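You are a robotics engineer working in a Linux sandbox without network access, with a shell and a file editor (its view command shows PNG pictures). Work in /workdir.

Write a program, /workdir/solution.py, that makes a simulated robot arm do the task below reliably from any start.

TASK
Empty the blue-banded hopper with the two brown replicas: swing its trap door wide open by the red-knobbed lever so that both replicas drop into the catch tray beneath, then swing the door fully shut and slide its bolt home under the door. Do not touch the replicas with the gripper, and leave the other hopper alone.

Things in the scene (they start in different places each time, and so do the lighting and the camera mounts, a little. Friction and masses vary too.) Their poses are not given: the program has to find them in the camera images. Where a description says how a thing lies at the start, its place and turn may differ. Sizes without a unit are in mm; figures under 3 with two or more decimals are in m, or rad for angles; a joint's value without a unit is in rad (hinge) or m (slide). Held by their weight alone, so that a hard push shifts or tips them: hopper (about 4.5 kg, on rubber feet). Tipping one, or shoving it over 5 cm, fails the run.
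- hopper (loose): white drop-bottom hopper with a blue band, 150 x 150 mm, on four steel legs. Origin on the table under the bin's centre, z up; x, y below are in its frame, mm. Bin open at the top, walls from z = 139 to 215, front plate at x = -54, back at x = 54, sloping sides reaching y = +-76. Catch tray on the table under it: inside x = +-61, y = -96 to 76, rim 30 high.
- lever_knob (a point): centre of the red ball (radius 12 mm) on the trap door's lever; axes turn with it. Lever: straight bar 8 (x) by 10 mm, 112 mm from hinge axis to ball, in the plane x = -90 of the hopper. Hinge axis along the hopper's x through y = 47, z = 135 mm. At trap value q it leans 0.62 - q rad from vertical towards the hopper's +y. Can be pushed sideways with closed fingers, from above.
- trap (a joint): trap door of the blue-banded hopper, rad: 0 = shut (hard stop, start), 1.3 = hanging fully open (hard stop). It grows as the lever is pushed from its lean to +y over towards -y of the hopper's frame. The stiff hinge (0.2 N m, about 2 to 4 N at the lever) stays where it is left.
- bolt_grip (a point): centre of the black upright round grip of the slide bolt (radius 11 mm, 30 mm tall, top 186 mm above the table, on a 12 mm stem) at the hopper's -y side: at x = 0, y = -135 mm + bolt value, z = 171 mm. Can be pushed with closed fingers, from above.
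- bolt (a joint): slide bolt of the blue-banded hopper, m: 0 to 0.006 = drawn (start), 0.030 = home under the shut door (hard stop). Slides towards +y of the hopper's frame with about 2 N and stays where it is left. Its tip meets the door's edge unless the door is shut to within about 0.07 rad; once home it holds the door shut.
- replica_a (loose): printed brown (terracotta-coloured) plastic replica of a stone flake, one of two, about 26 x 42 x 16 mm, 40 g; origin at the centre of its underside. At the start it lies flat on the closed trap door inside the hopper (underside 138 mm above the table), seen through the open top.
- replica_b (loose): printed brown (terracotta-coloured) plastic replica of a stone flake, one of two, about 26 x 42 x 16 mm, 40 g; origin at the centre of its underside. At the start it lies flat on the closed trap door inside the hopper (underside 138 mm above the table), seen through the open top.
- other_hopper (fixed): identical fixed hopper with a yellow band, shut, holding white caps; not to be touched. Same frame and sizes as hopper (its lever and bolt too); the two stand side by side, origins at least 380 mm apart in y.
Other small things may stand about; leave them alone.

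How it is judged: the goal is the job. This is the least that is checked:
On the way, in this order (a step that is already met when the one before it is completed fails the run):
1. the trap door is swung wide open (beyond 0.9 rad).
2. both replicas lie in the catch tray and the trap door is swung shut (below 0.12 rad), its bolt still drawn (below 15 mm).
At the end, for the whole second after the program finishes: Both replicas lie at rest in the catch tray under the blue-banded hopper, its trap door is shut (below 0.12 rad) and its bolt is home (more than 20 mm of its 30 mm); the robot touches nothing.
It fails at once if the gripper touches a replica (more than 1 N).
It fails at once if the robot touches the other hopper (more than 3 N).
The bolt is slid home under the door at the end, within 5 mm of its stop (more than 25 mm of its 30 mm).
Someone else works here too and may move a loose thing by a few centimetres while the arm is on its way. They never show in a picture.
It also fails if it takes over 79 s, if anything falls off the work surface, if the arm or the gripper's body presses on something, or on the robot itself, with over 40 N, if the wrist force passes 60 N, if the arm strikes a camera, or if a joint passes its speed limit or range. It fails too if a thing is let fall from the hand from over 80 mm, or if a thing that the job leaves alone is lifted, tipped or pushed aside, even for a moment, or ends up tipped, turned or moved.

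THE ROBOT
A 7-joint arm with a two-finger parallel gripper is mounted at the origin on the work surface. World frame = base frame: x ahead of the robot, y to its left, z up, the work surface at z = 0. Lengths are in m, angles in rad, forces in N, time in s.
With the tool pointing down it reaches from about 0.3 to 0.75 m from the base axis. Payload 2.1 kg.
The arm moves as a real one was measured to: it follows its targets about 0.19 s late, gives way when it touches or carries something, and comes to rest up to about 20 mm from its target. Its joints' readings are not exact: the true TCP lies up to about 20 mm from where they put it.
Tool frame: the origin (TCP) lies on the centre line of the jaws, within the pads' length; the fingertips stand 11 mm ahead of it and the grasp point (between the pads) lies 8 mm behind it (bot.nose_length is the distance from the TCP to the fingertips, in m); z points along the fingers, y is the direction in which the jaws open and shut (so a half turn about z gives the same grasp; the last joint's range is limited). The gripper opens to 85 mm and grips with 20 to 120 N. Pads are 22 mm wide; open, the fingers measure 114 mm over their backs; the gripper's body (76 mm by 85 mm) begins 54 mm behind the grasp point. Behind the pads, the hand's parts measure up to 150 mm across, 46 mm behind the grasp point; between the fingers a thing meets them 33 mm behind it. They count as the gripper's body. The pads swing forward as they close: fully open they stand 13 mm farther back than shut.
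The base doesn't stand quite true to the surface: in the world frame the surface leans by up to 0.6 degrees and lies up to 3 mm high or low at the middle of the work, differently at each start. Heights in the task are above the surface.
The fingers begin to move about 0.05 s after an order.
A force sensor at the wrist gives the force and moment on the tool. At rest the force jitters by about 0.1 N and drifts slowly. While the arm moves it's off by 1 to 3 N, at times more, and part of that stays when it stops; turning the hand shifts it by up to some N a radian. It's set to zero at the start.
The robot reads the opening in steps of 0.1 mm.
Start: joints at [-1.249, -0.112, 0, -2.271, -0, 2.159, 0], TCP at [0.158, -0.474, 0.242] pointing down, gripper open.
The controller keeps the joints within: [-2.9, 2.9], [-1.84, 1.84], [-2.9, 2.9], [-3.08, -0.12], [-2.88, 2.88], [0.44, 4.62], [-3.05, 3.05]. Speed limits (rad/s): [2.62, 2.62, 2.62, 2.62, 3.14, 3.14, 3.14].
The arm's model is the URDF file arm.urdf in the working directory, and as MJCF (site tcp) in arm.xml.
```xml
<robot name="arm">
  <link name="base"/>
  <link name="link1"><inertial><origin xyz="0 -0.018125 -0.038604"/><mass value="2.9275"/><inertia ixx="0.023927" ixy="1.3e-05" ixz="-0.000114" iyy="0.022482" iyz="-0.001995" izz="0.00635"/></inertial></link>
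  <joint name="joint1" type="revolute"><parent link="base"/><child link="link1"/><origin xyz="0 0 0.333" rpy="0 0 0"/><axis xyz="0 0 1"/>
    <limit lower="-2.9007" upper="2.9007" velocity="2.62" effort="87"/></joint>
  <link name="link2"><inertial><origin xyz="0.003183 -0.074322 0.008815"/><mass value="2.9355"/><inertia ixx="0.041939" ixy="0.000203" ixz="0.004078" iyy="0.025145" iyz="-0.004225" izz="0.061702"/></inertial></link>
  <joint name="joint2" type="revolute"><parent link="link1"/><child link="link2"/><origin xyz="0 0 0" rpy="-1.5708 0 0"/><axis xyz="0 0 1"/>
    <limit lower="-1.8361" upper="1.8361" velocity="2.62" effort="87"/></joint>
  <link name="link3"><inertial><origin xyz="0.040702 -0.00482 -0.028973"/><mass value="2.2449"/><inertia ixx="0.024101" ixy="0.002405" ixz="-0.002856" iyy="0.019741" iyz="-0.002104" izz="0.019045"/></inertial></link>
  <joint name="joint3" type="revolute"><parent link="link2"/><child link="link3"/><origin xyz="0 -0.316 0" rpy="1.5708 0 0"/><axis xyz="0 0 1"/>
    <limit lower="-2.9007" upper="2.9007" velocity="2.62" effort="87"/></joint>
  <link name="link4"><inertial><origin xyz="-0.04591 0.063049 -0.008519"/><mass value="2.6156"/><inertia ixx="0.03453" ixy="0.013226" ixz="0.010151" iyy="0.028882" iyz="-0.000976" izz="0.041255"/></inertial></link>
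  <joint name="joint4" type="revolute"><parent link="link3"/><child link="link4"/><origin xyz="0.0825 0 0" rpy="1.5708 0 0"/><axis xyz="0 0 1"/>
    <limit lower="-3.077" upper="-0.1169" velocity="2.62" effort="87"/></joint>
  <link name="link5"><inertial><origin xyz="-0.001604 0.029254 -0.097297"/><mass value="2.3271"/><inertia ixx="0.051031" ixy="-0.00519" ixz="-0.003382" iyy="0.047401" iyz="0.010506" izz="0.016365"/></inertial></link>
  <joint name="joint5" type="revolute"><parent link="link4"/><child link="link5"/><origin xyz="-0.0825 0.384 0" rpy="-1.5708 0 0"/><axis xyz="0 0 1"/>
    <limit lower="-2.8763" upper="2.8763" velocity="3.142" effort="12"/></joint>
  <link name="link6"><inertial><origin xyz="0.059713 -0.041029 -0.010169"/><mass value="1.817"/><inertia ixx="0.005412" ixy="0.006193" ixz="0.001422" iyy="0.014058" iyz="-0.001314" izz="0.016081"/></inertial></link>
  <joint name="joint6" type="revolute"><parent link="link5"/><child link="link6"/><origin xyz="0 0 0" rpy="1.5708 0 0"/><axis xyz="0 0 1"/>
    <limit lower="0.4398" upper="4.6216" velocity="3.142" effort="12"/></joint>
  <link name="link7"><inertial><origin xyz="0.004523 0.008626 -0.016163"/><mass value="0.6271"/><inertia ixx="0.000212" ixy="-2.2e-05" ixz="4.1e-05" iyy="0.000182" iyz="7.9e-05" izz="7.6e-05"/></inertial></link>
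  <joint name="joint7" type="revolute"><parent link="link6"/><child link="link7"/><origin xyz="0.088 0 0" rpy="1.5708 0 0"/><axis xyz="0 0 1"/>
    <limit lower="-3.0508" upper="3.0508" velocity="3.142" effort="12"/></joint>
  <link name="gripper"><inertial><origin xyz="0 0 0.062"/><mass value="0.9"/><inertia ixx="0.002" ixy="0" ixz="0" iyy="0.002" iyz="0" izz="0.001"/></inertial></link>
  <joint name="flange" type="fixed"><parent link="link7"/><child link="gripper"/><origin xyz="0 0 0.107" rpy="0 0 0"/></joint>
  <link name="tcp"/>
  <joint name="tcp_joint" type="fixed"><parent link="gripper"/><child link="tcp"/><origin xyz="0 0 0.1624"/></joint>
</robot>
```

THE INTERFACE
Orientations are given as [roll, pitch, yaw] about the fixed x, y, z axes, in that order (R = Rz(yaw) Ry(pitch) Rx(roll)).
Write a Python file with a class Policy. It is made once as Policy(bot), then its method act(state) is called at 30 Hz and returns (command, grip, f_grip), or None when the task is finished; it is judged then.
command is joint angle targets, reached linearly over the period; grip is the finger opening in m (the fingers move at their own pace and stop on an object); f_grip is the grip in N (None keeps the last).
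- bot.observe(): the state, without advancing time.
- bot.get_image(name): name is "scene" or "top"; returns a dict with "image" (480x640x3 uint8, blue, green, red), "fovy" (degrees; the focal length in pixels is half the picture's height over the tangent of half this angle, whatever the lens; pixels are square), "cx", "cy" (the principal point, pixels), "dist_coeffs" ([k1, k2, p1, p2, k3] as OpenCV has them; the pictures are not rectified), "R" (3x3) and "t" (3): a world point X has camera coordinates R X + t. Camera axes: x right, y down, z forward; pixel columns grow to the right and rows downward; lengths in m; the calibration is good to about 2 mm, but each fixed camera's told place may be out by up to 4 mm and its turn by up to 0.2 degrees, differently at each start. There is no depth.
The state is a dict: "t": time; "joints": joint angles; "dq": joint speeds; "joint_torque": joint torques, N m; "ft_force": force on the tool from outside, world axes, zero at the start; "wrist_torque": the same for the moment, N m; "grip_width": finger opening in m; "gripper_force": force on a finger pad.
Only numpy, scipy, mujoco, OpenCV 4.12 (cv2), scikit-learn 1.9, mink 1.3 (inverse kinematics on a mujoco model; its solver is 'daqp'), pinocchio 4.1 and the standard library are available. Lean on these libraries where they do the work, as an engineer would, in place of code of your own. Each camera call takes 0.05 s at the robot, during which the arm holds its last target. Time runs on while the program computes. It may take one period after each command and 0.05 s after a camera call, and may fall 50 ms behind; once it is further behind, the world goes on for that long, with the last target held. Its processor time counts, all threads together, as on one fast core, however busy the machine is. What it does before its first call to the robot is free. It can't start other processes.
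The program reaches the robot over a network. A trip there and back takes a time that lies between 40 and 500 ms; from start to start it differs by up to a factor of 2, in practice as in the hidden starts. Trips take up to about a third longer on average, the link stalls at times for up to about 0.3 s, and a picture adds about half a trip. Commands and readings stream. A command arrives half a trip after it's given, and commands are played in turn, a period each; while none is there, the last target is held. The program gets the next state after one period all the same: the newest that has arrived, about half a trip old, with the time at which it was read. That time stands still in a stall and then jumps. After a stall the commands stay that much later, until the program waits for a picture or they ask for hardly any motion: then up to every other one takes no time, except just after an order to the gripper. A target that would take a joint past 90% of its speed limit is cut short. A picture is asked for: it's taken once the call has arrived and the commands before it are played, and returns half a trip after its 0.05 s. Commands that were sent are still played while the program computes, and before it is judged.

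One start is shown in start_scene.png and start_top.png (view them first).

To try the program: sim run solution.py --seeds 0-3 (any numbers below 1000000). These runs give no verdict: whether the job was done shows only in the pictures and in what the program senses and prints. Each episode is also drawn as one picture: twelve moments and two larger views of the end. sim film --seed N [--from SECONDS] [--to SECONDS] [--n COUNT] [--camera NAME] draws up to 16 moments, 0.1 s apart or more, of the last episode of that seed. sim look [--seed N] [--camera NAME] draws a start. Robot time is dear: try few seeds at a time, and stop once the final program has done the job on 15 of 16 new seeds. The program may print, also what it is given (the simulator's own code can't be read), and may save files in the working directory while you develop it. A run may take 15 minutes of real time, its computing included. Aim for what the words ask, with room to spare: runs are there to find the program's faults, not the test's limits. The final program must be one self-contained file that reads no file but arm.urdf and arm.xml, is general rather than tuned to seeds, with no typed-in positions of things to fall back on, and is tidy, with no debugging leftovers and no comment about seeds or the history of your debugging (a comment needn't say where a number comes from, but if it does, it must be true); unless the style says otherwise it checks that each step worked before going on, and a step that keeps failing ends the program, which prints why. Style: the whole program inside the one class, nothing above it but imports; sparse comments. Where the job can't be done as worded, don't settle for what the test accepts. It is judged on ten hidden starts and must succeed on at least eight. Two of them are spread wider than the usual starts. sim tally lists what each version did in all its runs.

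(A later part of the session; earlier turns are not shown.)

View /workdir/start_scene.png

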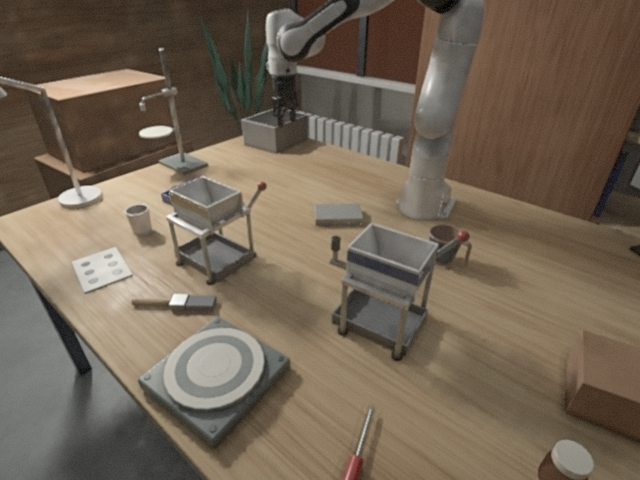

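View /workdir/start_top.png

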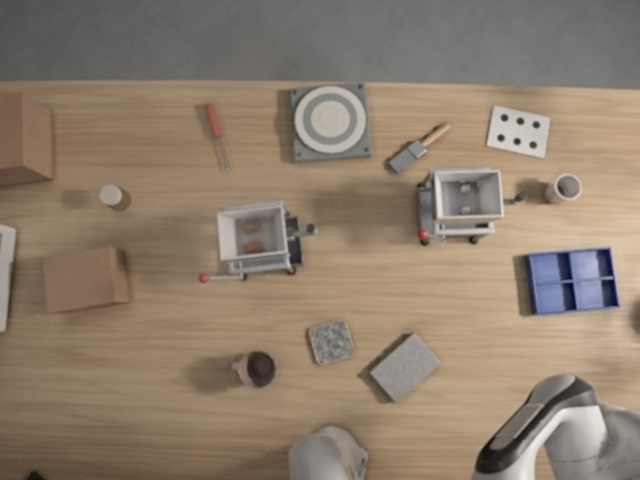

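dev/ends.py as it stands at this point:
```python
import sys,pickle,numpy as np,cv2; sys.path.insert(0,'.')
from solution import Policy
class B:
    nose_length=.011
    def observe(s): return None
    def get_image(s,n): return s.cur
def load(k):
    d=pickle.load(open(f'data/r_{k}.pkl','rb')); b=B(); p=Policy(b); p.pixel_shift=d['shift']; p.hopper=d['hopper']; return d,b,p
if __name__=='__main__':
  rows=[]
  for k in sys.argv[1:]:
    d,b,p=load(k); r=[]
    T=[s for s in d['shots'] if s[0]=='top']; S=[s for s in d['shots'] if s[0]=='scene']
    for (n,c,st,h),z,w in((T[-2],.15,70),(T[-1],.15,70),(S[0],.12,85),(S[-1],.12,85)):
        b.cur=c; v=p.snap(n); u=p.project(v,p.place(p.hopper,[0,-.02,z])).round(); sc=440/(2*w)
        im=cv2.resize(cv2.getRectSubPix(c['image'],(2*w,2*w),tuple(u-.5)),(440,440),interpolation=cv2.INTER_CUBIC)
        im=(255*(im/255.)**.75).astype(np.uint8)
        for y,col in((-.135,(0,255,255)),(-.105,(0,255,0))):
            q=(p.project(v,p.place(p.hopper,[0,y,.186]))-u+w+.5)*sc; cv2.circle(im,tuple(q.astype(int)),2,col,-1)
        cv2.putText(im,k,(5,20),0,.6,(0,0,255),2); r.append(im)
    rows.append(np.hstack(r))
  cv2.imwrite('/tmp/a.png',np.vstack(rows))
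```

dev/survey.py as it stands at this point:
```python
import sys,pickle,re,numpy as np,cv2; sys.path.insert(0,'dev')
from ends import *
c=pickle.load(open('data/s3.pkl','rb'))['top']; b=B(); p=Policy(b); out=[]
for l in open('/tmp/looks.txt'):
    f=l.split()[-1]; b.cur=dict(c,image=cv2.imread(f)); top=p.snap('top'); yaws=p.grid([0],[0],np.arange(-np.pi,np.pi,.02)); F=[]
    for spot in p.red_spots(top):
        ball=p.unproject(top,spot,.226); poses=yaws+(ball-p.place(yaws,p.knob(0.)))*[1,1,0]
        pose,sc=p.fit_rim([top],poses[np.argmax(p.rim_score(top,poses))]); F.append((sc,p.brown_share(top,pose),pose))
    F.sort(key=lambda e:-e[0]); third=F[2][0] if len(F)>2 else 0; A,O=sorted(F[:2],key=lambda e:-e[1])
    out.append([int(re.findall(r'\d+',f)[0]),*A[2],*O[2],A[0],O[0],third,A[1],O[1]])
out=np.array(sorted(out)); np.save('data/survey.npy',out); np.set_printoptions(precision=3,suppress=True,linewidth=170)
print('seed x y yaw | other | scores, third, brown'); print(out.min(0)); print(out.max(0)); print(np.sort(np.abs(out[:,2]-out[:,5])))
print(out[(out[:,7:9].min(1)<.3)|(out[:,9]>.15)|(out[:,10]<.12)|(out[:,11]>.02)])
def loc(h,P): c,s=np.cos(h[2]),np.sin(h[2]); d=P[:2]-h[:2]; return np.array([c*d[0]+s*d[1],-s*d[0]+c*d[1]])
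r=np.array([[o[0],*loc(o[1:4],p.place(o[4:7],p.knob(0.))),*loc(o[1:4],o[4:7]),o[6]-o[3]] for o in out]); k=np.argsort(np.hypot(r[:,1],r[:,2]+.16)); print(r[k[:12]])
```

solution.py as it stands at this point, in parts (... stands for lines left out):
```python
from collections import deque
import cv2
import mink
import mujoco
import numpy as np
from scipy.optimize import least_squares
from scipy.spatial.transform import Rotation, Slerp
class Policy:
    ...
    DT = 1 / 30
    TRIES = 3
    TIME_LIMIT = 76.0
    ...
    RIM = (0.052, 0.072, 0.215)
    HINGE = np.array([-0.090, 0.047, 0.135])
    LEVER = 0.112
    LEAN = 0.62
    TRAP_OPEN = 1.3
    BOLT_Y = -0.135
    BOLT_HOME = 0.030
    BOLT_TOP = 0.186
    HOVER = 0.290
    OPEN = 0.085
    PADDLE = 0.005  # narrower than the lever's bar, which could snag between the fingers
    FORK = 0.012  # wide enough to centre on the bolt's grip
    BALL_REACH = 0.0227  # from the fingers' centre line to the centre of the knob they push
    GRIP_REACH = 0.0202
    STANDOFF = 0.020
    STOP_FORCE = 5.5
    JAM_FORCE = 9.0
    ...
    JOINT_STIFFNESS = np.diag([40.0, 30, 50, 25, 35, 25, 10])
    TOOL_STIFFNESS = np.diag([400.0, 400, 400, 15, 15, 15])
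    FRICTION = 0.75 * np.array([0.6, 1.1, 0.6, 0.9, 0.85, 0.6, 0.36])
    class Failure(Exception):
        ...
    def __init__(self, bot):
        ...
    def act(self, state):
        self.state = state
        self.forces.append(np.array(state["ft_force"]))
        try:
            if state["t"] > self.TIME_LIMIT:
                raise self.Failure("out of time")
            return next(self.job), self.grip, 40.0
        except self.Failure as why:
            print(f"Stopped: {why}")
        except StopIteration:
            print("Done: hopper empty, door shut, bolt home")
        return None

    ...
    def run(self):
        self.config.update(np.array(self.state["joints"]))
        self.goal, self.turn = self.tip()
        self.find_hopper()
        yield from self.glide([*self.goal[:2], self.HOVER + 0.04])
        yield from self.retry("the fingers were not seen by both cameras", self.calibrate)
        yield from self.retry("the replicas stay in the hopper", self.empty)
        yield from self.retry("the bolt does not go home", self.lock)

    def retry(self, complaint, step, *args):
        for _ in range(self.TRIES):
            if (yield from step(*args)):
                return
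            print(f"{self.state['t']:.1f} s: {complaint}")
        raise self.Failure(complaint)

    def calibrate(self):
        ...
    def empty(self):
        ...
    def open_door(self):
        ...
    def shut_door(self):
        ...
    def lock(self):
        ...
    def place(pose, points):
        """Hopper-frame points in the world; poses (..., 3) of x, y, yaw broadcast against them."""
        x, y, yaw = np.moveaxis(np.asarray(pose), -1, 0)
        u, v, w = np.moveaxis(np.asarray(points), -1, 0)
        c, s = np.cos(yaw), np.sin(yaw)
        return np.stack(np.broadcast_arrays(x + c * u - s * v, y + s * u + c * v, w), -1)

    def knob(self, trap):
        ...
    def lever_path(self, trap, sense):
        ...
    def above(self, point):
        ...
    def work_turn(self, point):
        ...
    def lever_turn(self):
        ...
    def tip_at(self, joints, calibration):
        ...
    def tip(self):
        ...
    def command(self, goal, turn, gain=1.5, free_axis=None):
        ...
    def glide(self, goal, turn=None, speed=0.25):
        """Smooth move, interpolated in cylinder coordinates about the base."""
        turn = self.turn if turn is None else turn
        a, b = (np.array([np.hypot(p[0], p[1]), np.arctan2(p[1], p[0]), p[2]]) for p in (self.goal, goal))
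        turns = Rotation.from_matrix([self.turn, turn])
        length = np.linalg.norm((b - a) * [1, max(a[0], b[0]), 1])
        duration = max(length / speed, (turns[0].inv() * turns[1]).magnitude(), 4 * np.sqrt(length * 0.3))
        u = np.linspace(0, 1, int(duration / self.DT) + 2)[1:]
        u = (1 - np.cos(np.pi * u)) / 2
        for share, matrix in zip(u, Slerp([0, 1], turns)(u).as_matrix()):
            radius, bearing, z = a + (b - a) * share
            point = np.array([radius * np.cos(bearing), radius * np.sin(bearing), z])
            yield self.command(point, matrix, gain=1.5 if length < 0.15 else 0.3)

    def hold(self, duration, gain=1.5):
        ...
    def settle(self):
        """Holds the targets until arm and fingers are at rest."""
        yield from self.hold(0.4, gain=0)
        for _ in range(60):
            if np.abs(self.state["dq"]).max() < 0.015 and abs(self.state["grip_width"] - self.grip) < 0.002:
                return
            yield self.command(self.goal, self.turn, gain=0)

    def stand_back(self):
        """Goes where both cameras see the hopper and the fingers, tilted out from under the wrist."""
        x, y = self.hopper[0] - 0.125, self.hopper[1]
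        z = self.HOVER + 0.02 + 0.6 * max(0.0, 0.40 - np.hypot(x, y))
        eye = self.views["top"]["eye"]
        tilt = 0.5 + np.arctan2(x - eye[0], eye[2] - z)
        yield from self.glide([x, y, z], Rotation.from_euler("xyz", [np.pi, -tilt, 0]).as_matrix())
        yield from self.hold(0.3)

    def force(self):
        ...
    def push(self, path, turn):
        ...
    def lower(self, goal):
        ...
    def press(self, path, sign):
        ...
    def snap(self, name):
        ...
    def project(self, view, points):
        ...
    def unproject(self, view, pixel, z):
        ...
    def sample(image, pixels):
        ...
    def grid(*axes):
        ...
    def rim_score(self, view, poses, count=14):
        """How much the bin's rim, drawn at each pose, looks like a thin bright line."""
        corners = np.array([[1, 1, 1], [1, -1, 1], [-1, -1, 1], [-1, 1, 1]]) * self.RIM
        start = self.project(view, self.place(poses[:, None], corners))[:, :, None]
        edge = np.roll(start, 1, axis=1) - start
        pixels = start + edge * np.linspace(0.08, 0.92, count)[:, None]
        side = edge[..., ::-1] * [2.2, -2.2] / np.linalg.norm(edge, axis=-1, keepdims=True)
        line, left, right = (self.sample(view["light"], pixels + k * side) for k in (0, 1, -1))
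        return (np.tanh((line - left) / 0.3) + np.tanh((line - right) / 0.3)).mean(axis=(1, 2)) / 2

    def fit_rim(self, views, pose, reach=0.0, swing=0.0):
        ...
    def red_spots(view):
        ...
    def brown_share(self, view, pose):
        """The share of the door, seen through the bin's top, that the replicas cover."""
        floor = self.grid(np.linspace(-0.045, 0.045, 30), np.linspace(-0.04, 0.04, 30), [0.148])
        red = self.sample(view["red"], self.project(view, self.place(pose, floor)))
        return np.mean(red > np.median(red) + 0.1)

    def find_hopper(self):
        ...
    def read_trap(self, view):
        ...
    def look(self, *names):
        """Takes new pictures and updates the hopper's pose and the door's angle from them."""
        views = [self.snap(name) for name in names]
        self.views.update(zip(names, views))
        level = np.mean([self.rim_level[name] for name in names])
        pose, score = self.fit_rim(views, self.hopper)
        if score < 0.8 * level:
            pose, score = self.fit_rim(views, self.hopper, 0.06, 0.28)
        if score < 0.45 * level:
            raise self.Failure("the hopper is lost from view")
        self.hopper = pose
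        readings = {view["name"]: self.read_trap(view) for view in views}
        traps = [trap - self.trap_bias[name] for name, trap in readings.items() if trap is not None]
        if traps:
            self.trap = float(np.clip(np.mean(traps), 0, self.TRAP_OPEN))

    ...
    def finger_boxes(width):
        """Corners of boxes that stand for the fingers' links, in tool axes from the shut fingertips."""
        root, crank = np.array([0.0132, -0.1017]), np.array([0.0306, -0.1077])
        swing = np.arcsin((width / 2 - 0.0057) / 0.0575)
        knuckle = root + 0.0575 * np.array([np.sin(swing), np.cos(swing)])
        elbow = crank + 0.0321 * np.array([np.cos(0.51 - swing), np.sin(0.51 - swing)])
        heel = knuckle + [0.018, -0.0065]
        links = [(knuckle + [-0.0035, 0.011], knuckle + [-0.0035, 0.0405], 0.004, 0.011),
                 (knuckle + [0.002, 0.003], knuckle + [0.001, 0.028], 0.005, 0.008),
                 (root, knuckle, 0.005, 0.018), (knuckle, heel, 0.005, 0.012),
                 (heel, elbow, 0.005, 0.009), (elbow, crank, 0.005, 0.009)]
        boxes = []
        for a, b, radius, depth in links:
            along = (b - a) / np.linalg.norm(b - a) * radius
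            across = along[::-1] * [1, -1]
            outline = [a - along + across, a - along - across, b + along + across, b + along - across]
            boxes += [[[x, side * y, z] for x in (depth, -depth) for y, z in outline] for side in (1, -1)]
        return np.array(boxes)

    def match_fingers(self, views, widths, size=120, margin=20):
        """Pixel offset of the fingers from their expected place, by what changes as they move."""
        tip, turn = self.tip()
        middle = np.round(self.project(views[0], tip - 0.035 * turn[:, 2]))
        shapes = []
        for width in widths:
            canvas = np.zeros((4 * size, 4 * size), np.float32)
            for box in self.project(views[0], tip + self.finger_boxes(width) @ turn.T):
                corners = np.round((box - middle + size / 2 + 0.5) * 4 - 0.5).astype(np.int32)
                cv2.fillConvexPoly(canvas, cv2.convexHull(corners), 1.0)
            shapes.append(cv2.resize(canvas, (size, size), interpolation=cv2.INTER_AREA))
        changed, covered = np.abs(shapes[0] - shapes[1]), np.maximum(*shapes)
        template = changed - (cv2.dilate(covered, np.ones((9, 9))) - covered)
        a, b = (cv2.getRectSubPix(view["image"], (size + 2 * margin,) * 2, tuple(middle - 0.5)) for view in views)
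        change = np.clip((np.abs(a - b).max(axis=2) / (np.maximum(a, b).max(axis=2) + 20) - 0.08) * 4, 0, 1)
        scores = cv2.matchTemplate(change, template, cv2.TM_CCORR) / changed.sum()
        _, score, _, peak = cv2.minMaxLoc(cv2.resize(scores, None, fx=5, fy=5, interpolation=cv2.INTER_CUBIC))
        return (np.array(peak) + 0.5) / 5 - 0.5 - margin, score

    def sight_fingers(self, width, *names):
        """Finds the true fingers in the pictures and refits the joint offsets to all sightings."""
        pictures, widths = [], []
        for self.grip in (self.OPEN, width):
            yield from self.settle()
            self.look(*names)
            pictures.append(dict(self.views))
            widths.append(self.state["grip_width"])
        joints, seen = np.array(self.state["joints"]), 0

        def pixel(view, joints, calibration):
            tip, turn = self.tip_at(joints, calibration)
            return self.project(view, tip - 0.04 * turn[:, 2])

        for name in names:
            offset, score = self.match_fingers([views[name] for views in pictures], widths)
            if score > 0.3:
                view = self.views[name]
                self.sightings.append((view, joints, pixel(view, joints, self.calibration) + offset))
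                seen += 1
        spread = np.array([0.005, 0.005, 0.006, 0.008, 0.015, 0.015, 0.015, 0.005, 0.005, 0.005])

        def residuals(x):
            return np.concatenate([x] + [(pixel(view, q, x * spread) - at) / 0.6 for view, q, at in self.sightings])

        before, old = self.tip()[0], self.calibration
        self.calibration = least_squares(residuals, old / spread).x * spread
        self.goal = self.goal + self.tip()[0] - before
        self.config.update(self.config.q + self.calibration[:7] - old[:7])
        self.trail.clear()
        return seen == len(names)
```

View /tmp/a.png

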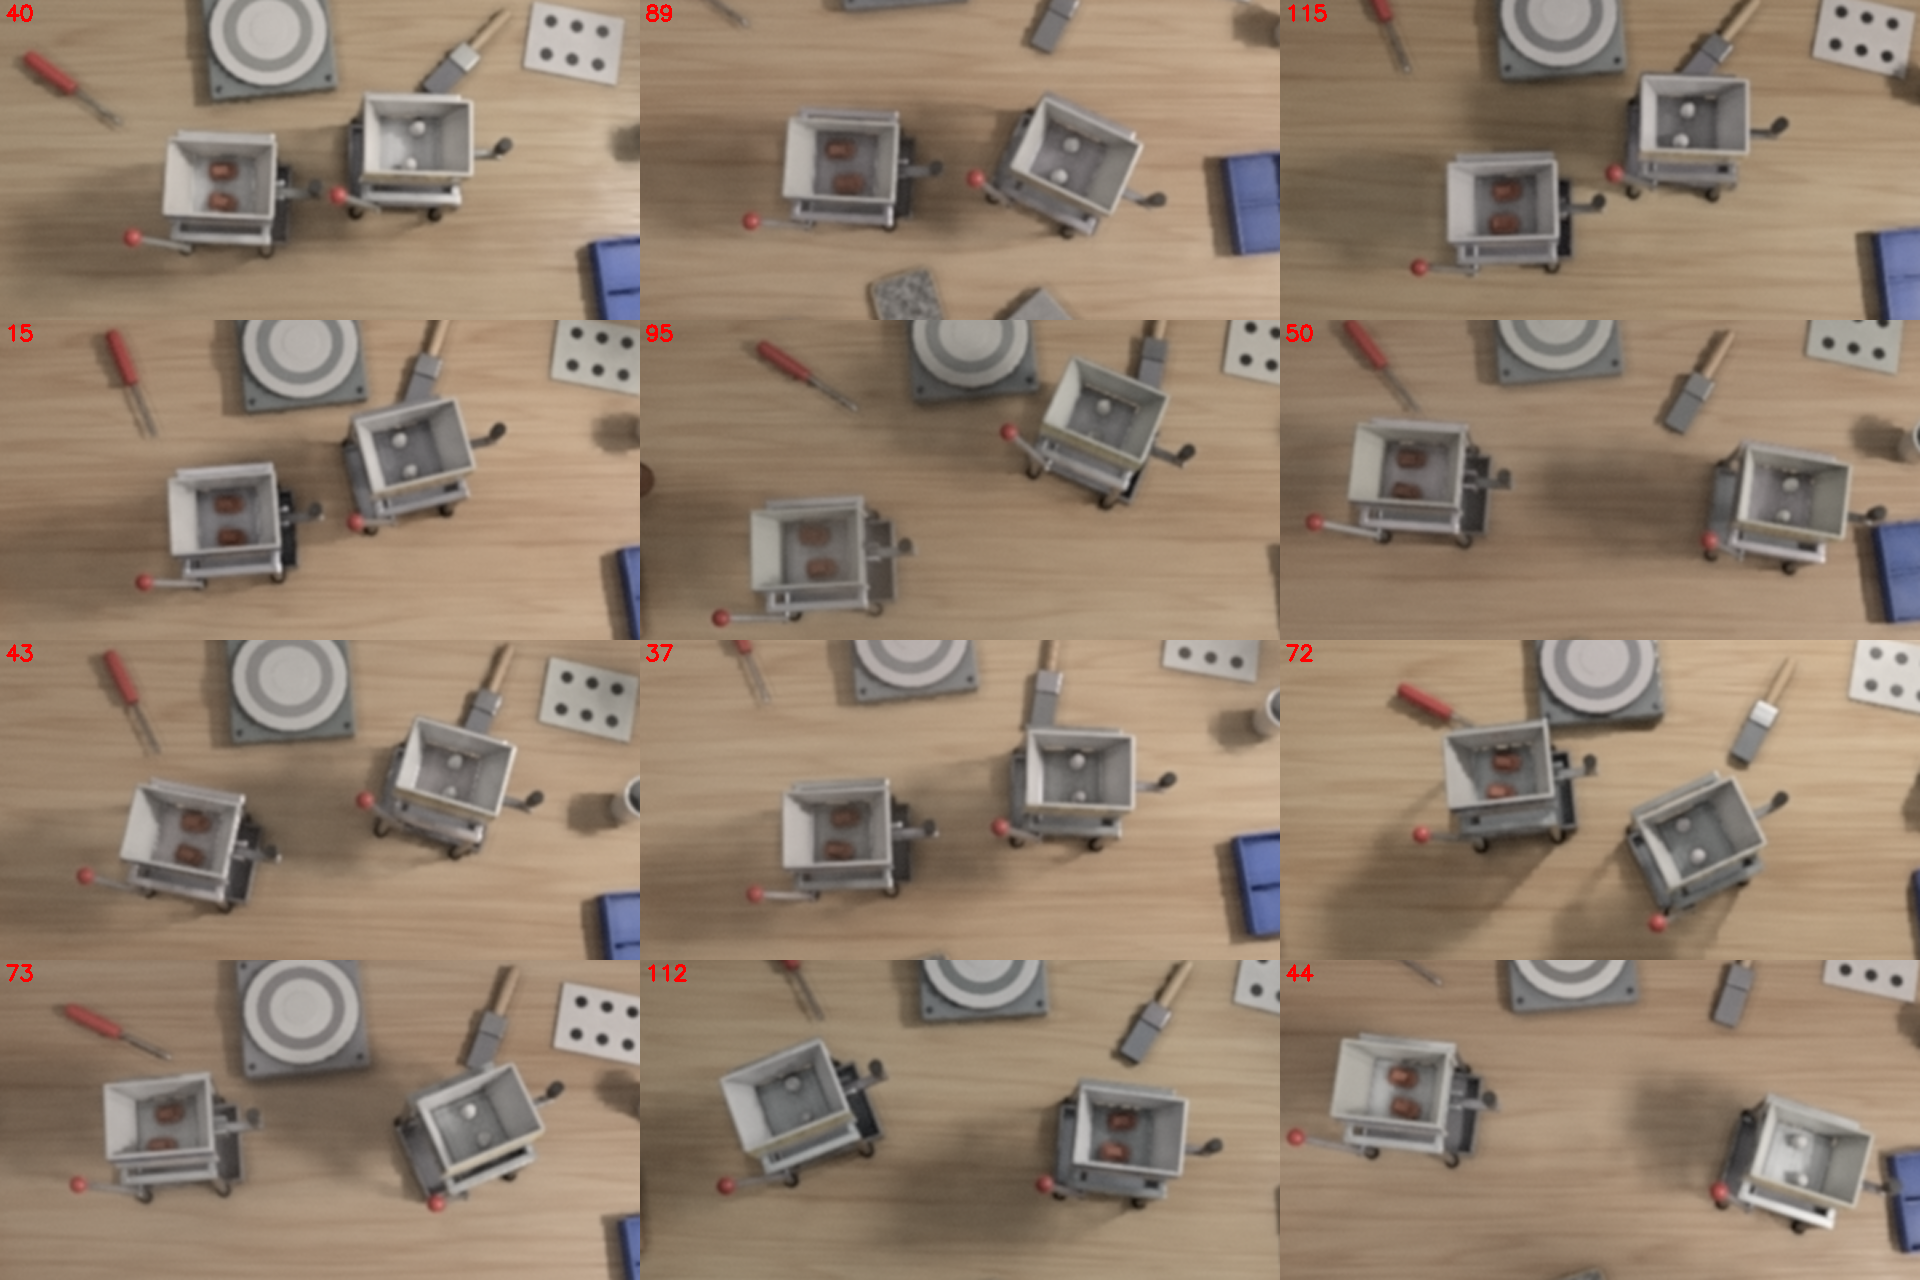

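```bash
cd /workdir; export OMP_NUM_THREADS=1; cat > solution.py <<'E'
from collections import deque
from itertools import product

import cv2
import mink
import mujoco
import numpy as np
from scipy.optimize import least_squares
from scipy.spatial.transform import Rotation, Slerp


class Policy:
    """Empties and bolts the hopper, pushing lever and bolt to their stops with nearly shut fingers."""

    DT = 1 / 30
    TRIES = 3
    TIME_LIMIT = 77.0

    # Hopper frame, m and rad.
    RIM = np.array([[1, 1, 1], [1, -1, 1], [-1, -1, 1], [-1, 1, 1]]) * [0.052, 0.072, 0.215]
    FRAME = np.sign(RIM) * [0.070, 0.070, 0.135]
    HINGE = np.array([-0.090, 0.047, 0.135])
    LEVER = 0.112
    LEAN = 0.62
    TRAP_OPEN = 1.3
    TRAP_SHUT = 0.045
    BOLT_GRIP = np.array([0.0, -0.135, 0.171])
    BOLT_HOME = 0.030
    HOVER = 0.290

    OPEN = 0.085
    PADDLE = 0.005  # narrower than the lever's bar, which could snag between the fingers
    FORK = 0.012  # wide enough to centre on the bolt's grip
    BACK_OFF = 0.012
    CLEARANCE = 0.020
    STOP_FORCE = 5.5
    JAM_FORCE = 9.0

    # Boxes around the nearly shut hand, in tool axes from the fingertips: low corner, high corner.
    HAND = 0.001 * np.array([
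        [[-11, -14, -10], [11, 14, 0]], [[-11, -21, -36], [11, 21, -10]], [[-19, -40, -55], [19, 40, -36]],
        [[-20, -55, -73], [20, 55, -55]], [[-20, -70, -115], [20, 70, -73]], [[-39, -44, -173], [39, 44, -72]],
        [[-45, -45, -230], [75, 75, -173]], [[-60, -60, -380], [60, 60, -230]]])

    # The arm's springs, and the part of its joint friction (N m) that is fed forward.
    JOINT_STIFFNESS = np.diag([40.0, 30, 50, 25, 35, 25, 10])
    TOOL_STIFFNESS = np.diag([400.0, 400, 400, 15, 15, 15])
    FRICTION = 0.75 * np.array([0.6, 1.1, 0.6, 0.9, 0.85, 0.6, 0.36])

    # Likely size of the seven joint offsets and of the shift between cameras and base.
    CALIBRATION_SPREAD = np.array([0.005, 0.005, 0.006, 0.008, 0.015, 0.02, 0.015, 0.005, 0.005, 0.005])

    class Failure(Exception):
        pass

    def __init__(self, bot):
        cv2.setNumThreads(1)
        self.bot = bot
        self.model = mujoco.MjModel.from_xml_path("arm.xml")
        self.model.jnt_range[3, 1] = -0.5  # keeps the elbow short of its stretched singularity
        self.data = mujoco.MjData(self.model)
        self.config = mink.Configuration(self.model)
        self.tool_task = mink.FrameTask("tcp", "site", 1.0, 0.3, lm_damping=0.1)
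        self.posture_task = mink.PostureTask(self.model, [0, 0, 0.02, 0, 0, 0, 0])
        self.posture_task.set_target(np.zeros(7))
        self.run_limits, self.plan_limits = (
            [mink.ConfigurationLimit(self.model, min_distance_from_limits=margin)] for margin in (0.08, 0.16))
        self.grip = self.OPEN
        self.calibration = np.zeros(10)
        self.sightings = []
        self.pixel_shift = {"top": np.zeros(2), "scene": np.zeros(2)}
        self.trim = np.zeros(3)
        self.heading = np.zeros(7)
        self.trail = deque(maxlen=24)
        self.forces = deque(maxlen=4)
        self.job = self.run()

    def act(self, state):
        self.state = state
        self.forces.append(np.array(state["ft_force"]))
        try:
            if state["t"] > self.TIME_LIMIT:
                raise self.Failure("out of time")
            return next(self.job), self.grip, 40.0
        except self.Failure as why:
            print(f"Stopped: {why}")
        except StopIteration:
            print("Done: hopper empty, door shut, bolt home")
        return None

    # ---- the job ----

    def run(self):
        self.config.update(np.array(self.state["joints"]))
        self.goal, self.turn = self.tip()
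        self.find_hoppers()
        yield from self.glide([*self.goal[:2], self.HOVER + 0.04])
        yield from self.retry(self.calibrate, "the fingers were not seen by both cameras")
        yield from self.retry(self.empty, "a replica is still in the hopper")
        yield from self.retry(self.lock, "the bolt is not home under a shut door")

    def retry(self, step, complaint):
        for _ in range(self.TRIES):
            if (yield from step()):
                return
            print(f"{self.state['t']:.1f} s: {complaint}")
        raise self.Failure(complaint)

    def calibrate(self):
        self.grip = self.OPEN
        yield from self.stand_back()
        return (yield from self.sight_fingers(self.PADDLE, "scene", "top"))

    def empty(self):
        yield from self.retry(self.open_door, "the door is not wide open")
        yield from self.retry(self.shut_door, "the door is not shut")
        return self.brown_share(self.views["top"], self.hopper) < 0.03

    def open_door(self):
        yield from self.push(*self.lever_stroke(self.TRAP_OPEN), self.PADDLE, sight=True)
        yield from self.hold(0.3)
        self.look("scene")
        return self.trap > self.TRAP_OPEN - 0.15

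    def shut_door(self):
        yield from self.push(*self.lever_stroke(0.0), self.PADDLE, sight=False)
        yield from self.stand_back()
        self.look("scene", "top")
        return self.trap < self.TRAP_SHUT

    def lock(self):
        if self.trap >= self.TRAP_SHUT:
            yield from self.retry(self.shut_door, "the door is not shut")
        shortfall = yield from self.push(*self.bolt_stroke(), self.FORK, sight=True)
        yield from self.stand_back()
        self.look("scene", "top")
        return shortfall is not None and abs(shortfall) < 0.008 and self.trap < 2 * self.TRAP_SHUT

    # ---- geometry and planning ----

    @staticmethod
    def place(pose, points):
        """Hopper-frame points in the world; poses (..., 3) of x, y, yaw broadcast against them."""
        x, y, yaw = np.moveaxis(np.asarray(pose), -1, 0)
        u, v, w = np.moveaxis(np.asarray(points), -1, 0)
        c, s = np.cos(yaw), np.sin(yaw)
        return np.stack(np.broadcast_arrays(x + c * u - s * v, y + s * u + c * v, w), -1)

    @staticmethod
    def grid(*axes):
        return np.stack(np.meshgrid(*axes, indexing="ij"), -1).reshape(-1, len(axes))

    @staticmethod
    def dots(corners, spacing=0.008):
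        return np.vstack([np.linspace(a, b, int(np.linalg.norm(b - a) / spacing) + 2)
                          for a, b in zip(corners[:-1], corners[1:])])

    def knob(self, trap):
        lean = self.LEAN - np.asarray(trap)
        return self.HINGE + self.LEVER * np.stack([0 * lean, np.sin(lean), np.cos(lean)], -1)

    def lever_stroke(self, trap):
        """The ball's path, how far the fingertips reach past it as it rolls, and the push's sign in y."""
        traps = np.linspace(self.trap, trap, 40)
        sign = -1 if trap > 0 else 1
        return self.knob(traps), 0.012 - 0.010 * sign * (self.LEAN - traps), sign

    def bolt_stroke(self):
        return self.BOLT_GRIP + np.outer([0, self.BOLT_HOME], [0, 1, 0]), np.full(2, 0.008), 1

    def obstacles(self):
        """Centres and radii of spheres that outline the other hopper and this one's bin and frame."""
        grip, up = self.BOLT_GRIP, np.array([0, 0, 1.0])
        rim, frame = (self.dots(corners[[0, 1, 2, 3, 0]]) for corners in (self.RIM, self.FRAME))
        parts = [(self.other, rim, 0.005), (self.other, frame, 0.009), (self.other, [self.knob(0.0)], 0.012),
                 (self.other, self.dots([self.HINGE, self.knob(0.0)]), 0.006),
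                 (self.other, self.dots([grip + 0.008 * up, grip - 0.04 * up, [0, -0.07, 0.131]]), 0.013),
                 # Brushing this hopper is harmless, so the hand may pass it closer.
                 (self.hopper, rim, -0.005), (self.hopper, frame, -0.001)]
        return (np.vstack([self.place(pose, points) for pose, points, _ in parts]),
                np.concatenate([np.full(len(points), radius) for _, points, radius in parts]))

    def clearance(self, tips, turn, centres, radii):
        local = ((centres - tips[:, None]) @ turn)[:, :, None]
        outside = np.maximum(self.HAND[:, 0] - local, local - self.HAND[:, 1])
        distance = np.linalg.norm(np.maximum(outside, 0), axis=-1) + np.minimum(outside.max(axis=-1), 0)
        return (distance.min(axis=(0, 2)) - radii).min()

    def reachable(self, tips, turn):
        config = mink.Configuration(self.model, self.config.q)
        for tip in tips:
            self.solve(config, tip, turn, self.plan_limits, 15)
            if np.linalg.norm(self.tool_task.compute_error(config)) > 0.003:
                return False
        return True

    def route(self, knobs, depths, sign, tilt, lean, quarter, standoff):
        """The hand's turn and the fingertips' way in, push and way out, for one choice of posture."""
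        slant = Rotation.from_euler("yx", [-tilt, lean])
        ahead, along = slant.apply([[0, sign, 0], [0, 0, -1]])
        stroke = knobs - 0.022 * ahead + np.outer(depths, along)
        start, end = stroke[0] - [0, sign * standoff, 0], stroke[-1] - [0, sign * self.BACK_OFF, 0]
        aside = np.array([-0.07 * np.sin(tilt) if abs(tilt) > 0.3 else 0.0, 0, 0])
        height = self.HOVER + 0.04 * abs(np.sin(tilt))
        way_in, way_out = (np.array([[*(p + aside)[:2], height], p + aside, p]) for p in (start, end))
        turn = Rotation.from_euler("z", self.hopper[2]) * slant * Rotation.from_euler("xz", [np.pi, quarter])
        ways = way_in, np.vstack([start, stroke]), way_out[::-1]
        return turn.as_matrix(), *(self.place(self.hopper, way) for way in ways)

    def plan(self, knobs, depths, sign, tilts):
        """The most upright route that the arm can reach and that keeps clear of the hoppers."""
        x, y, yaw = self.hopper
        quarter = np.copysign(np.pi / 2, np.sin(np.arctan2(y, x) - yaw))
        choices = product(tilts, (0, -0.15, 0.15, -0.3, 0.3), (quarter, -quarter), (0.018, 0.010))
        costs = {c: 0.003 * abs(c[0]) + 0.008 * abs(c[1]) + 1e-4 * (c[2] != quarter) - 0.2 * c[3] for c in choices}
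        centres, radii = self.obstacles()
        near = np.linalg.norm(centres - self.place(self.hopper, knobs.mean(axis=0)), axis=1) < 0.25
        best, best_worth, best_room = None, -np.inf, 0.0
        for choice in sorted(costs, key=costs.get):
            if self.CLEARANCE - costs[choice] <= best_worth:
                break
            turn, way_in, stroke, way_out = route = self.route(knobs, depths, sign, *choice)
            room = self.CLEARANCE
            for tips in (stroke[[0, -1]], self.dots([*way_in, *stroke[1::8], stroke[-1], *way_out], 0.015)):
                if room - costs[choice] > best_worth:
                    room = min(room, self.clearance(tips, turn, centres[near], radii[near]))
            if room - costs[choice] > best_worth and self.reachable([*way_in, *way_out], turn):
                best, best_worth, best_room = route, room - costs[choice], room
        self.room = best_room
        if best_room < 0.002:
            raise self.Failure("there is no way for the hand that is in reach and clear of the other hopper")
        return best

    # ---- motion ----

    def tip_at(self, joints, calibration):
        self.data.qpos[:] = joints + calibration[:7]
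        mujoco.mj_kinematics(self.model, self.data)
        turn = self.data.site_xmat[0].reshape(3, 3).copy()
        return self.data.site_xpos[0] + self.bot.nose_length * turn[:, 2] + calibration[7:], turn

    def tip(self):
        return self.tip_at(self.state["joints"], self.calibration)

    def force(self):
        return np.mean(self.forces, axis=0)

    def solve(self, config, tip, turn, limits, rounds):
        tcp = tip - self.calibration[7:] - self.bot.nose_length * turn[:, 2]
        self.tool_task.set_target(mink.SE3.from_rotation_and_translation(mink.SO3.from_matrix(turn), tcp))
        for _ in range(rounds):
            step = mink.solve_ik(config, [self.tool_task, self.posture_task], 1.0, "daqp", 1e-4, limits=limits)
            config.integrate_inplace(step, 1.0)

    def command(self, goal, turn, gain=1.5, free_axis=None):
        """Joint targets for a fingertip goal, with an integral trim and friction fed forward."""
        self.goal, self.turn = goal, turn
        self.trail.append(goal)
        # The arm runs late, so it is compared with the nearest of its recent goals.
        errors = np.array(self.trail) - self.tip()[0]
        error = errors[np.argmin(np.linalg.norm(errors, axis=1))]
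        if free_axis is not None:
            error = error - free_axis * (error @ free_axis)
        self.trim = np.clip(self.trim + gain * self.DT * np.clip(error, -0.01, 0.01), -0.025, 0.025)
        previous = self.config.q
        self.solve(self.config, goal + self.trim, turn, self.run_limits, 2)
        self.heading = np.clip(self.heading + (self.config.q - previous) / 0.003, -1, 1)
        jacobian = self.config.get_frame_jacobian("tcp", "site")
        stiffness = self.JOINT_STIFFNESS + jacobian.T @ self.TOOL_STIFFNESS @ jacobian
        return self.config.q - self.calibration[:7] + np.linalg.solve(stiffness, self.FRICTION * self.heading)

    def glide(self, goal, turn=None, speed=0.25):
        """Smooth move, interpolated in cylinder coordinates about the base."""
        turns = Rotation.from_matrix([self.turn, self.turn if turn is None else turn])
        angle = (turns[0].inv() * turns[1]).magnitude()
        a, b = (np.array([np.hypot(p[0], p[1]), np.arctan2(p[1], p[0]), p[2]]) for p in (self.goal, goal))
        length = np.linalg.norm((b - a) * [1, max(a[0], b[0]), 1])
        duration = max(length / speed, angle, 2.2 * np.sqrt(length))
        gain = 1.5 if max(length, 0.3 * angle) < 0.5 * 0.15 * duration else 0.3
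        shares = (1 - np.cos(np.linspace(0, np.pi, int(duration / self.DT) + 2)[1:])) / 2
        for share, matrix in zip(shares, Slerp([0, 1], turns)(shares).as_matrix()):
            radius, bearing, z = a + (b - a) * share
            yield self.command(np.array([radius * np.cos(bearing), radius * np.sin(bearing), z]), matrix, gain)

    def hold(self, duration, gain=1.5):
        for _ in range(round(duration / self.DT)):
            yield self.command(self.goal, self.turn, gain)

    def settle(self):
        """Holds the targets until arm and fingers are at rest."""
        yield from self.hold(0.4, gain=0)
        for _ in range(60):
            if np.abs(self.state["dq"]).max() < 0.015 and abs(self.state["grip_width"] - self.grip) < 0.002:
                return
            yield self.command(self.goal, self.turn, gain=0)

    def stand_back(self):
        """Goes where both cameras see the hopper and the fingers, tilted out from under the wrist."""
        x, y = self.hopper[0] - 0.125, self.hopper[1]
        z = self.HOVER + 0.02 + 0.6 * max(0.0, 0.40 - np.hypot(x, y))
        eye = self.views["top"]["eye"]
        tilt = 0.5 + np.arctan2(x - eye[0], eye[2] - z)
        yield from self.glide([x, y, z], Rotation.from_euler("xyz", [np.pi, -tilt, 0]).as_matrix())
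        yield from self.hold(0.3)

    def push(self, knobs, depths, sign, width, sight):
        """Pushes a knob along its hopper-frame path to a hard stop and lifts off again.

        Returns how far short of the path's end the stop was felt, or None if it was not.
        """
        pose, shortfall = self.hopper, None
        tilts = np.arange(-1.2, 1.21, 0.15) if width == self.FORK else np.arange(-0.3, 0.61, 0.15)
        turn, way_in, stroke, way_out = self.plan(knobs, depths, sign, tilts)

        def hopper_moved():
            return np.abs(self.place(self.hopper, knobs) - self.place(pose, knobs)).max() > 0.005

        self.grip = self.OPEN if sight else width
        yield from self.glide(way_in[0], turn)
        if sight:
            yield from self.sight_fingers(width, "scene")
            if hopper_moved():
                return None
            yield from self.glide(way_in[0])
        yield from self.hold(0.4)
        retreat = way_in[:0:-1]
        if (yield from self.lower(way_in[1:])):
            self.look("scene")
            if not hopper_moved():
                shortfall = yield from self.press(stroke, self.place([0, 0, pose[2]], [0, sign, 0]))
        yield from self.glide(self.goal + way_out[1] - way_out[0], speed=0.1)
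        yield from self.glide([*self.goal[:2], way_in[0][2]], speed=0.15)
        return shortfall

    def lower(self, waypoints):
        """Moves in beside the knob; False if it meets something on the way."""
        tare = self.force()
        for waypoint in waypoints:
            for joints in self.glide(waypoint, speed=0.07):
                if np.linalg.norm(self.force() - tare) > self.STOP_FORCE:
                    return False
                yield joints
        yield from self.hold(0.4)
        yield from self.settle()
        return np.linalg.norm(self.force() - tare) < 3.0

    def press(self, stroke, axis):
        """Follows the stroke, creeping on past its end until the stop is felt, then backs off."""
        path = np.vstack([stroke, stroke[-1] + 0.035 * axis])
        marks = np.r_[0, np.cumsum(np.linalg.norm(np.diff(path, axis=0), axis=1))]
        tare, trim = self.force(), self.trim
        travel, shortfall = 0.0, None
        while travel < marks[-1]:
            left = (stroke[-1] - self.tip()[0]) @ axis
            if (tare - self.force()) @ axis > (self.STOP_FORCE if left < 0.012 else self.JAM_FORCE):
                shortfall = left
                break
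            travel += self.DT * np.clip(2.5 * min(marks[-2] - travel, travel + 0.005), 0.012, 0.045)
            point = np.array([np.interp(travel, marks, column) for column in path.T])
            yield self.command(point, self.turn, free_axis=axis)
        self.goal, self.trim = self.goal - 0.006 * axis, trim
        yield from self.glide(self.tip()[0] - self.BACK_OFF * axis)
        yield from self.hold(0.15, gain=0)
        return shortfall

    # ---- vision ----

    def snap(self, name):
        shot = self.bot.get_image(name)
        self.state = self.bot.observe()
        image = cv2.GaussianBlur(shot["image"].astype(np.float32), (0, 0), 0.7)
        blue, green, red = cv2.split(cv2.log(image + 10))
        R, t = np.array(shot["R"]), np.array(shot["t"])
        return dict(name=name, image=image, light=blue, brown=red - green,
                    red=red - green - np.maximum(green - blue, 0),
                    R=R, t=t, eye=-R.T @ t, dist=np.array(shot["dist_coeffs"], float),
                    focal=image.shape[0] / 2 / np.tan(np.radians(shot["fovy"]) / 2),
                    centre=np.array([shot["cx"], shot["cy"]]))

    def project(self, view, points):
        seen = points @ view["R"].T + view["t"]
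        x, y = seen[..., 0] / seen[..., 2], seen[..., 1] / seen[..., 2]
        k1, k2, p1, p2, k3 = view["dist"]
        r2 = x * x + y * y
        scale = 1 + r2 * (k1 + r2 * (k2 + r2 * k3)) + 2 * (p1 * y + p2 * x)
        pixels = np.stack([x * scale + p2 * r2, y * scale + p1 * r2], -1) * view["focal"]
        return pixels + view["centre"] + self.pixel_shift[view["name"]]

    def unproject(self, view, pixel, z):
        flat = (pixel - view["centre"] - self.pixel_shift[view["name"]]) / view["focal"]
        ray = view["R"].T @ np.r_[cv2.undistortPoints(flat.reshape(1, 1, 2), np.eye(3), view["dist"]).ravel(), 1]
        return view["eye"] + ray * (z - view["eye"][2]) / ray[2]

    @staticmethod
    def sample(image, pixels):
        grid = pixels.reshape(len(pixels), -1, 2).astype(np.float32)
        values = cv2.remap(image, grid, None, cv2.INTER_LINEAR, borderMode=cv2.BORDER_REPLICATE)
        return values.reshape(pixels.shape[:-1])

    def rim_score(self, view, poses, count=14):
        """How much the bin's rim, drawn at each pose, looks like a thin bright line."""
        start = self.project(view, self.place(poses[:, None], self.RIM))[:, :, None]
        edge = np.roll(start, 1, axis=1) - start
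        pixels = start + edge * np.linspace(0.08, 0.92, count)[:, None]
        side = edge[..., ::-1] * [2.2, -2.2] / np.linalg.norm(edge, axis=-1, keepdims=True)
        line, left, right = (self.sample(view["light"], pixels + k * side) for k in (0, 1, -1))
        return (np.tanh((line - left) / 0.3) + np.tanh((line - right) / 0.3)).mean(axis=(1, 2)) / 2

    def fit_rim(self, views, pose, reach=0.0, swing=0.0):
        """Coarse-to-fine search for the hopper's pose, within reach (m) and swing (rad) of a guess."""
        stages = [(reach, 0.003, swing, 0.04, 6), (0.003, 0.001, 0.036, 0.012, 14), (0.001, 0.00033, 0.012, 0.004, 14)]
        for reach, step, swing, swing_step, count in stages:
            shifts = step * np.arange(-round(reach / step), round(reach / step) + 1)
            swings = swing_step * np.arange(-round(swing / swing_step), round(swing / swing_step) + 1)
            poses = pose + self.grid(shifts, shifts, swings)
            scores = np.mean([self.rim_score(view, poses, count) for view in views], axis=0)
            pose = poses[np.argmax(scores)]
        return pose, scores.max()

    @staticmethod
    def red_spots(view):
        contrast = cv2.GaussianBlur(view["red"], (0, 0), 2.0) - cv2.blur(view["red"], (25, 25))
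        peaks = (contrast == cv2.dilate(contrast, np.ones((9, 9)))) & (contrast > 0.1)
        spots = []
        for row, column in np.argwhere(peaks):
            patch = cv2.getRectSubPix(view["red"], (17, 17), (float(column), float(row)))
            level = (patch.max() + np.percentile(patch, 20)) / 2
            moments = cv2.moments(np.clip(patch - level, 0, 0.1))
            spots.append(np.array([moments["m10"], moments["m01"]]) / moments["m00"] + [column - 8, row - 8])
        return np.reshape(spots, (-1, 2))

    def brown_share(self, view, pose):
        """The share of the door, seen through the bin's top, that the replicas cover."""
        floor = self.grid(np.linspace(-0.042, 0.042, 30), np.linspace(-0.04, 0.04, 30), [0.148])
        brown = self.sample(view["brown"], self.project(view, self.place(pose, floor)))
        return np.mean(brown > np.median(brown) + 0.1)

    def find_hoppers(self):
        """Finds both hoppers by red knob and rim, and takes the one that holds the replicas."""
        self.views = {name: self.snap(name) for name in ("top", "scene")}
        top, scene = self.views.values()
        yaws = self.grid([0], [0], np.arange(-np.pi, np.pi, 0.02))
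        candidates, found = [], []
        for spot in self.red_spots(top):
            ball = self.unproject(top, spot, self.knob(0.0)[2])
            poses = yaws + (ball - self.place(yaws, self.knob(0.0))) * [1, 1, 0]
            pose, score = self.fit_rim([top], poses[np.argmax(self.rim_score(top, poses))])
            if score > 0.1:
                apparent, second_score = self.fit_rim([scene], pose, 0.03)
                candidates.append((score + second_score, pose, apparent))
        for score, pose, apparent in sorted(candidates, key=lambda entry: -entry[0]):
            if score > 0.4 and all(np.linalg.norm((pose - entry[1])[:2]) > 0.15 for entry in found):
                found.append((self.brown_share(top, pose), pose, apparent))
        if len(found) < 2:
            raise self.Failure("the two hoppers were not found")
        (_, self.other, _), (brown, pose, apparent) = sorted(found[:2], key=lambda entry: entry[0])
        if brown < 0.03:
            raise self.Failure("neither hopper shows brown replicas")
        # The scene camera is registered to the top one at the rim, so their errors cancel near it.
        centres = self.project(scene, self.place([apparent, pose], self.RIM.mean(axis=0)))
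        self.pixel_shift["scene"] = centres[0] - centres[1]
        self.hopper, self.trap = self.fit_rim([top, scene], pose)[0], 0.0
        self.rim_level = {name: self.rim_score(view, self.hopper[None])[0] for name, view in self.views.items()}
        self.trap_bias = {name: self.read_trap(view) or 0.0 for name, view in self.views.items()}

    def read_trap(self, view):
        traps = np.arange(-0.2, self.TRAP_OPEN + 0.2, 0.004)
        arc = self.project(view, self.place(self.hopper, self.knob(traps)))
        misses = np.linalg.norm(arc[:, None] - self.red_spots(view), axis=-1).min(axis=1, initial=np.inf)
        return traps[np.argmin(misses)] if misses.min() < 4 else None

    def look(self, *names):
        """Takes new pictures and updates the hopper's pose and the door's angle from them."""
        views = [self.snap(name) for name in names]
        self.views.update(zip(names, views))
        level = np.mean([self.rim_level[name] for name in names])
        pose, score = self.fit_rim(views, self.hopper)
        if score < 0.8 * level:
            pose, score = self.fit_rim(views, self.hopper, 0.06, 0.28)
        if score < 0.45 * level:
            raise self.Failure("the hopper is lost from view")
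        self.hopper = pose
        readings = {view["name"]: self.read_trap(view) for view in views}
        traps = [trap - self.trap_bias[name] for name, trap in readings.items() if trap is not None]
        if traps:
            self.trap = float(np.clip(np.mean(traps), 0, self.TRAP_OPEN))

    @staticmethod
    def finger_boxes(width):
        """Corners of boxes that stand for the fingers' links, in tool axes from the shut fingertips."""
        root, crank = np.array([0.0132, -0.1017]), np.array([0.0306, -0.1077])
        swing = np.arcsin((width / 2 - 0.0057) / 0.0575)
        knuckle = root + 0.0575 * np.array([np.sin(swing), np.cos(swing)])
        elbow = crank + 0.0321 * np.array([np.cos(0.51 - swing), np.sin(0.51 - swing)])
        heel = knuckle + [0.018, -0.0065]
        links = [(knuckle + [-0.0035, 0.011], knuckle + [-0.0035, 0.0405], 0.004, 0.011),
                 (knuckle + [0.002, 0.003], knuckle + [0.001, 0.028], 0.005, 0.008),
                 (root, knuckle, 0.005, 0.018), (knuckle, heel, 0.005, 0.012),
                 (heel, elbow, 0.005, 0.009), (elbow, crank, 0.005, 0.009)]
        boxes = []
        for a, b, radius, depth in links:
            along = (b - a) / np.linalg.norm(b - a) * radius
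            across = along[::-1] * [1, -1]
            outline = [a - along + across, a - along - across, b + along + across, b + along - across]
            boxes += [[[x, side * y, z] for x in (depth, -depth) for y, z in outline] for side in (1, -1)]
        return np.array(boxes)

    def match_fingers(self, views, widths, margin, size=120):
        """Pixel offset of the fingers from their expected place, by what changes as they move."""
        tip, turn = self.tip()
        middle = np.round(self.project(views[0], tip - 0.035 * turn[:, 2]))
        shapes = []
        for width in widths:
            canvas = np.zeros((4 * size, 4 * size), np.float32)
            for box in self.project(views[0], tip + self.finger_boxes(width) @ turn.T):
                corners = np.round((box - middle + size / 2 + 0.5) * 4 - 0.5).astype(np.int32)
                cv2.fillConvexPoly(canvas, cv2.convexHull(corners), 1.0)
            shapes.append(cv2.resize(canvas, (size, size), interpolation=cv2.INTER_AREA))
        changed, covered = np.abs(shapes[0] - shapes[1]), np.maximum(*shapes)
        template = changed - (cv2.dilate(covered, np.ones((9, 9))) - covered)
        a, b = (cv2.getRectSubPix(view["image"], (size + 2 * margin,) * 2, tuple(middle - 0.5)) for view in views)
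        change = np.clip((np.abs(a - b).max(axis=2) / (np.maximum(a, b).max(axis=2) + 20) - 0.08) * 4, 0, 1)
        scores = cv2.matchTemplate(change, template, cv2.TM_CCORR) / changed.sum()
        _, score, _, peak = cv2.minMaxLoc(cv2.resize(scores, None, fx=5, fy=5, interpolation=cv2.INTER_CUBIC))
        return (np.array(peak) + 0.5) / 5 - 0.5 - margin, score

    def sight_fingers(self, width, *names):
        """Finds the true fingers in the pictures and refits the joint offsets to all sightings."""
        pictures, widths = [], []
        for grip in (self.OPEN, width):
            self.grip = grip
            yield from self.settle()
            self.look(*names)
            pictures.append(dict(self.views))
            widths.append(self.state["grip_width"])

        def pixel(view, joints, calibration):
            tip, turn = self.tip_at(joints, calibration)
            return self.project(view, tip - 0.04 * turn[:, 2])

        def residuals(x):
            calibration = x * self.CALIBRATION_SPREAD
            return np.concatenate([x] + [(pixel(view, q, calibration) - at) / 0.6 for view, q, at in self.sightings])

        joints, new = np.array(self.state["joints"]), []
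        for name in names:
            pair = [views[name] for views in pictures]
            offset, score = self.match_fingers(pair, widths, 10 if self.sightings else 20)
            if score > 0.3:
                new.append((pair[0], joints, pixel(pair[0], joints, self.calibration) + offset))
        if len(new) < len(names):
            return False
        self.sightings += new
        before, old = self.tip()[0], self.calibration
        self.calibration = least_squares(residuals, old / self.CALIBRATION_SPREAD).x * self.CALIBRATION_SPREAD
        # The goal follows the new estimate, so the arm does not jump.
        self.goal = self.goal + self.tip()[0] - before
        self.config.update(self.config.q + self.calibration[:7] - old[:7])
        self.trail.clear()
        return True
E
cat > dev/plans.py <<'E'
import sys,time,pickle,numpy as np; sys.path.insert(0,'dev')
from ends import *
from scipy.spatial.transform import Rotation as Ro
from multiprocessing import Pool
def one(o):
    p=Policy(B()); p.hopper=o[1:4]; p.other=o[4:7]; res=[]
    for name in('open','shut','bolt'):
        p.config.update(np.array([np.arctan2(o[2],o[1]),-.3,0,-2.4,0,2.6,0])); p.trap=1.3*(name=='shut')
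        st=p.bolt_stroke() if name=='bolt' else p.lever_stroke(1.3-p.trap); t=time.process_time()
        try:
            r=p.plan(*st,np.arange(-1.2,1.21,.15) if name=='bolt' else np.arange(-.3,.61,.15)); z=Ro.from_euler('z',-o[3]).apply(r[0][:,2])
            res.append((p.room*1e3,np.arcsin(z[0]),np.arctan2(z[1],-z[2]),abs(np.linalg.norm(r[2][0]-r[2][1]))*1e3,time.process_time()-t))
        except p.Failure: res.append((p.room*1e3,9,9,0,time.process_time()-t))
    return np.array(res)
if __name__=='__main__':
  S=np.load('data/survey.npy')
  with Pool(4) as P: R=P.map(one,S)
  for o,r in zip(S,R):
    for n,x in zip(('open','shut','bolt'),r):
        if x[0]<19.9 or abs(x[1])>.01 or abs(x[2])>.01: print(int(o[0]),o[1:7].round(2),n,'room %.1f tilt %.2f lean %.2f standoff %.0f cpu %.2f'%tuple(x))
E
python dev/plans.py
```

```text
15 [ 0.52  0.15  0.1   0.63 -0.11  0.26] bolt room -2.6 tilt 9.00 lean 9.00 standoff 0 cpu 0.31
37 [ 0.48  0.12  0.07  0.56 -0.22 -0.03] bolt room 20.0 tilt -0.00 lean -0.15 standoff 10 cpu 0.14
40 [ 0.59  0.11 -0.03  0.65 -0.17 -0.01] bolt room -11.4 tilt 9.00 lean 9.00 standoff 0 cpu 0.63
41 [ 0.6   0.09  0.09  0.54 -0.18  0.01] bolt room 16.5 tilt -0.00 lean -0.30 standoff 10 cpu 0.97
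42 [ 0.57  0.16  0.21  0.58 -0.12 -0.27] bolt room 14.1 tilt -0.45 lean -0.15 standoff 18 cpu 0.61
49 [ 0.42  0.1  -0.08  0.52 -0.24 -0.07] bolt room 19.0 tilt -0.00 lean -0.15 standoff 10 cpu 0.30
54 [ 0.44  0.23 -0.07  0.59 -0.1  -0.03] bolt room 20.0 tilt 0.15 lean 0.00 standoff 18 cpu 0.02
62 [ 0.61 -0.06  0.06  0.52  0.2   0.12] open room 19.9 tilt 0.15 lean 0.15 standoff 18 cpu 0.12
64 [ 0.64 -0.08  0.05  0.52  0.22 -0.02] open room 19.9 tilt -0.15 lean 0.00 standoff 18 cpu 0.03
70 [ 0.55 -0.06 -0.11  0.52  0.25 -0.45] open room 20.0 tilt -0.15 lean -0.00 standoff 18 cpu 0.03
89 [ 0.47  0.12 -0.03  0.49 -0.21 -0.43] bolt room 5.3 tilt -0.75 lean -0.30 standoff 10 cpu 0.83
99 [ 0.61  0.09 -0.1   0.5  -0.15 -0.14] bolt room 4.9 tilt -0.30 lean -0.30 standoff 10 cpu 1.50
101 [ 0.63  0.19  0.06  0.65 -0.16 -0.24] bolt room 20.0 tilt -0.30 lean 0.00 standoff 18 cpu 0.04
102 [ 0.51  0.13  0.05  0.56 -0.22 -0.16] bolt room 20.0 tilt -0.60 lean -0.00 standoff 18 cpu 0.10
104 [ 0.62  0.13 -0.09  0.64 -0.2  -0.07] bolt room 20.0 tilt -0.30 lean -0.00 standoff 10 cpu 0.15
115 [ 0.52  0.1   0.05  0.65 -0.17 -0.01] bolt room 15.3 tilt 1.05 lean 0.30 standoff 10 cpu 0.69
116 [ 0.56 -0.19  0.14  0.51  0.09 -0.43] open room 20.0 tilt -0.00 lean 0.15 standoff 18 cpu 0.05
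```

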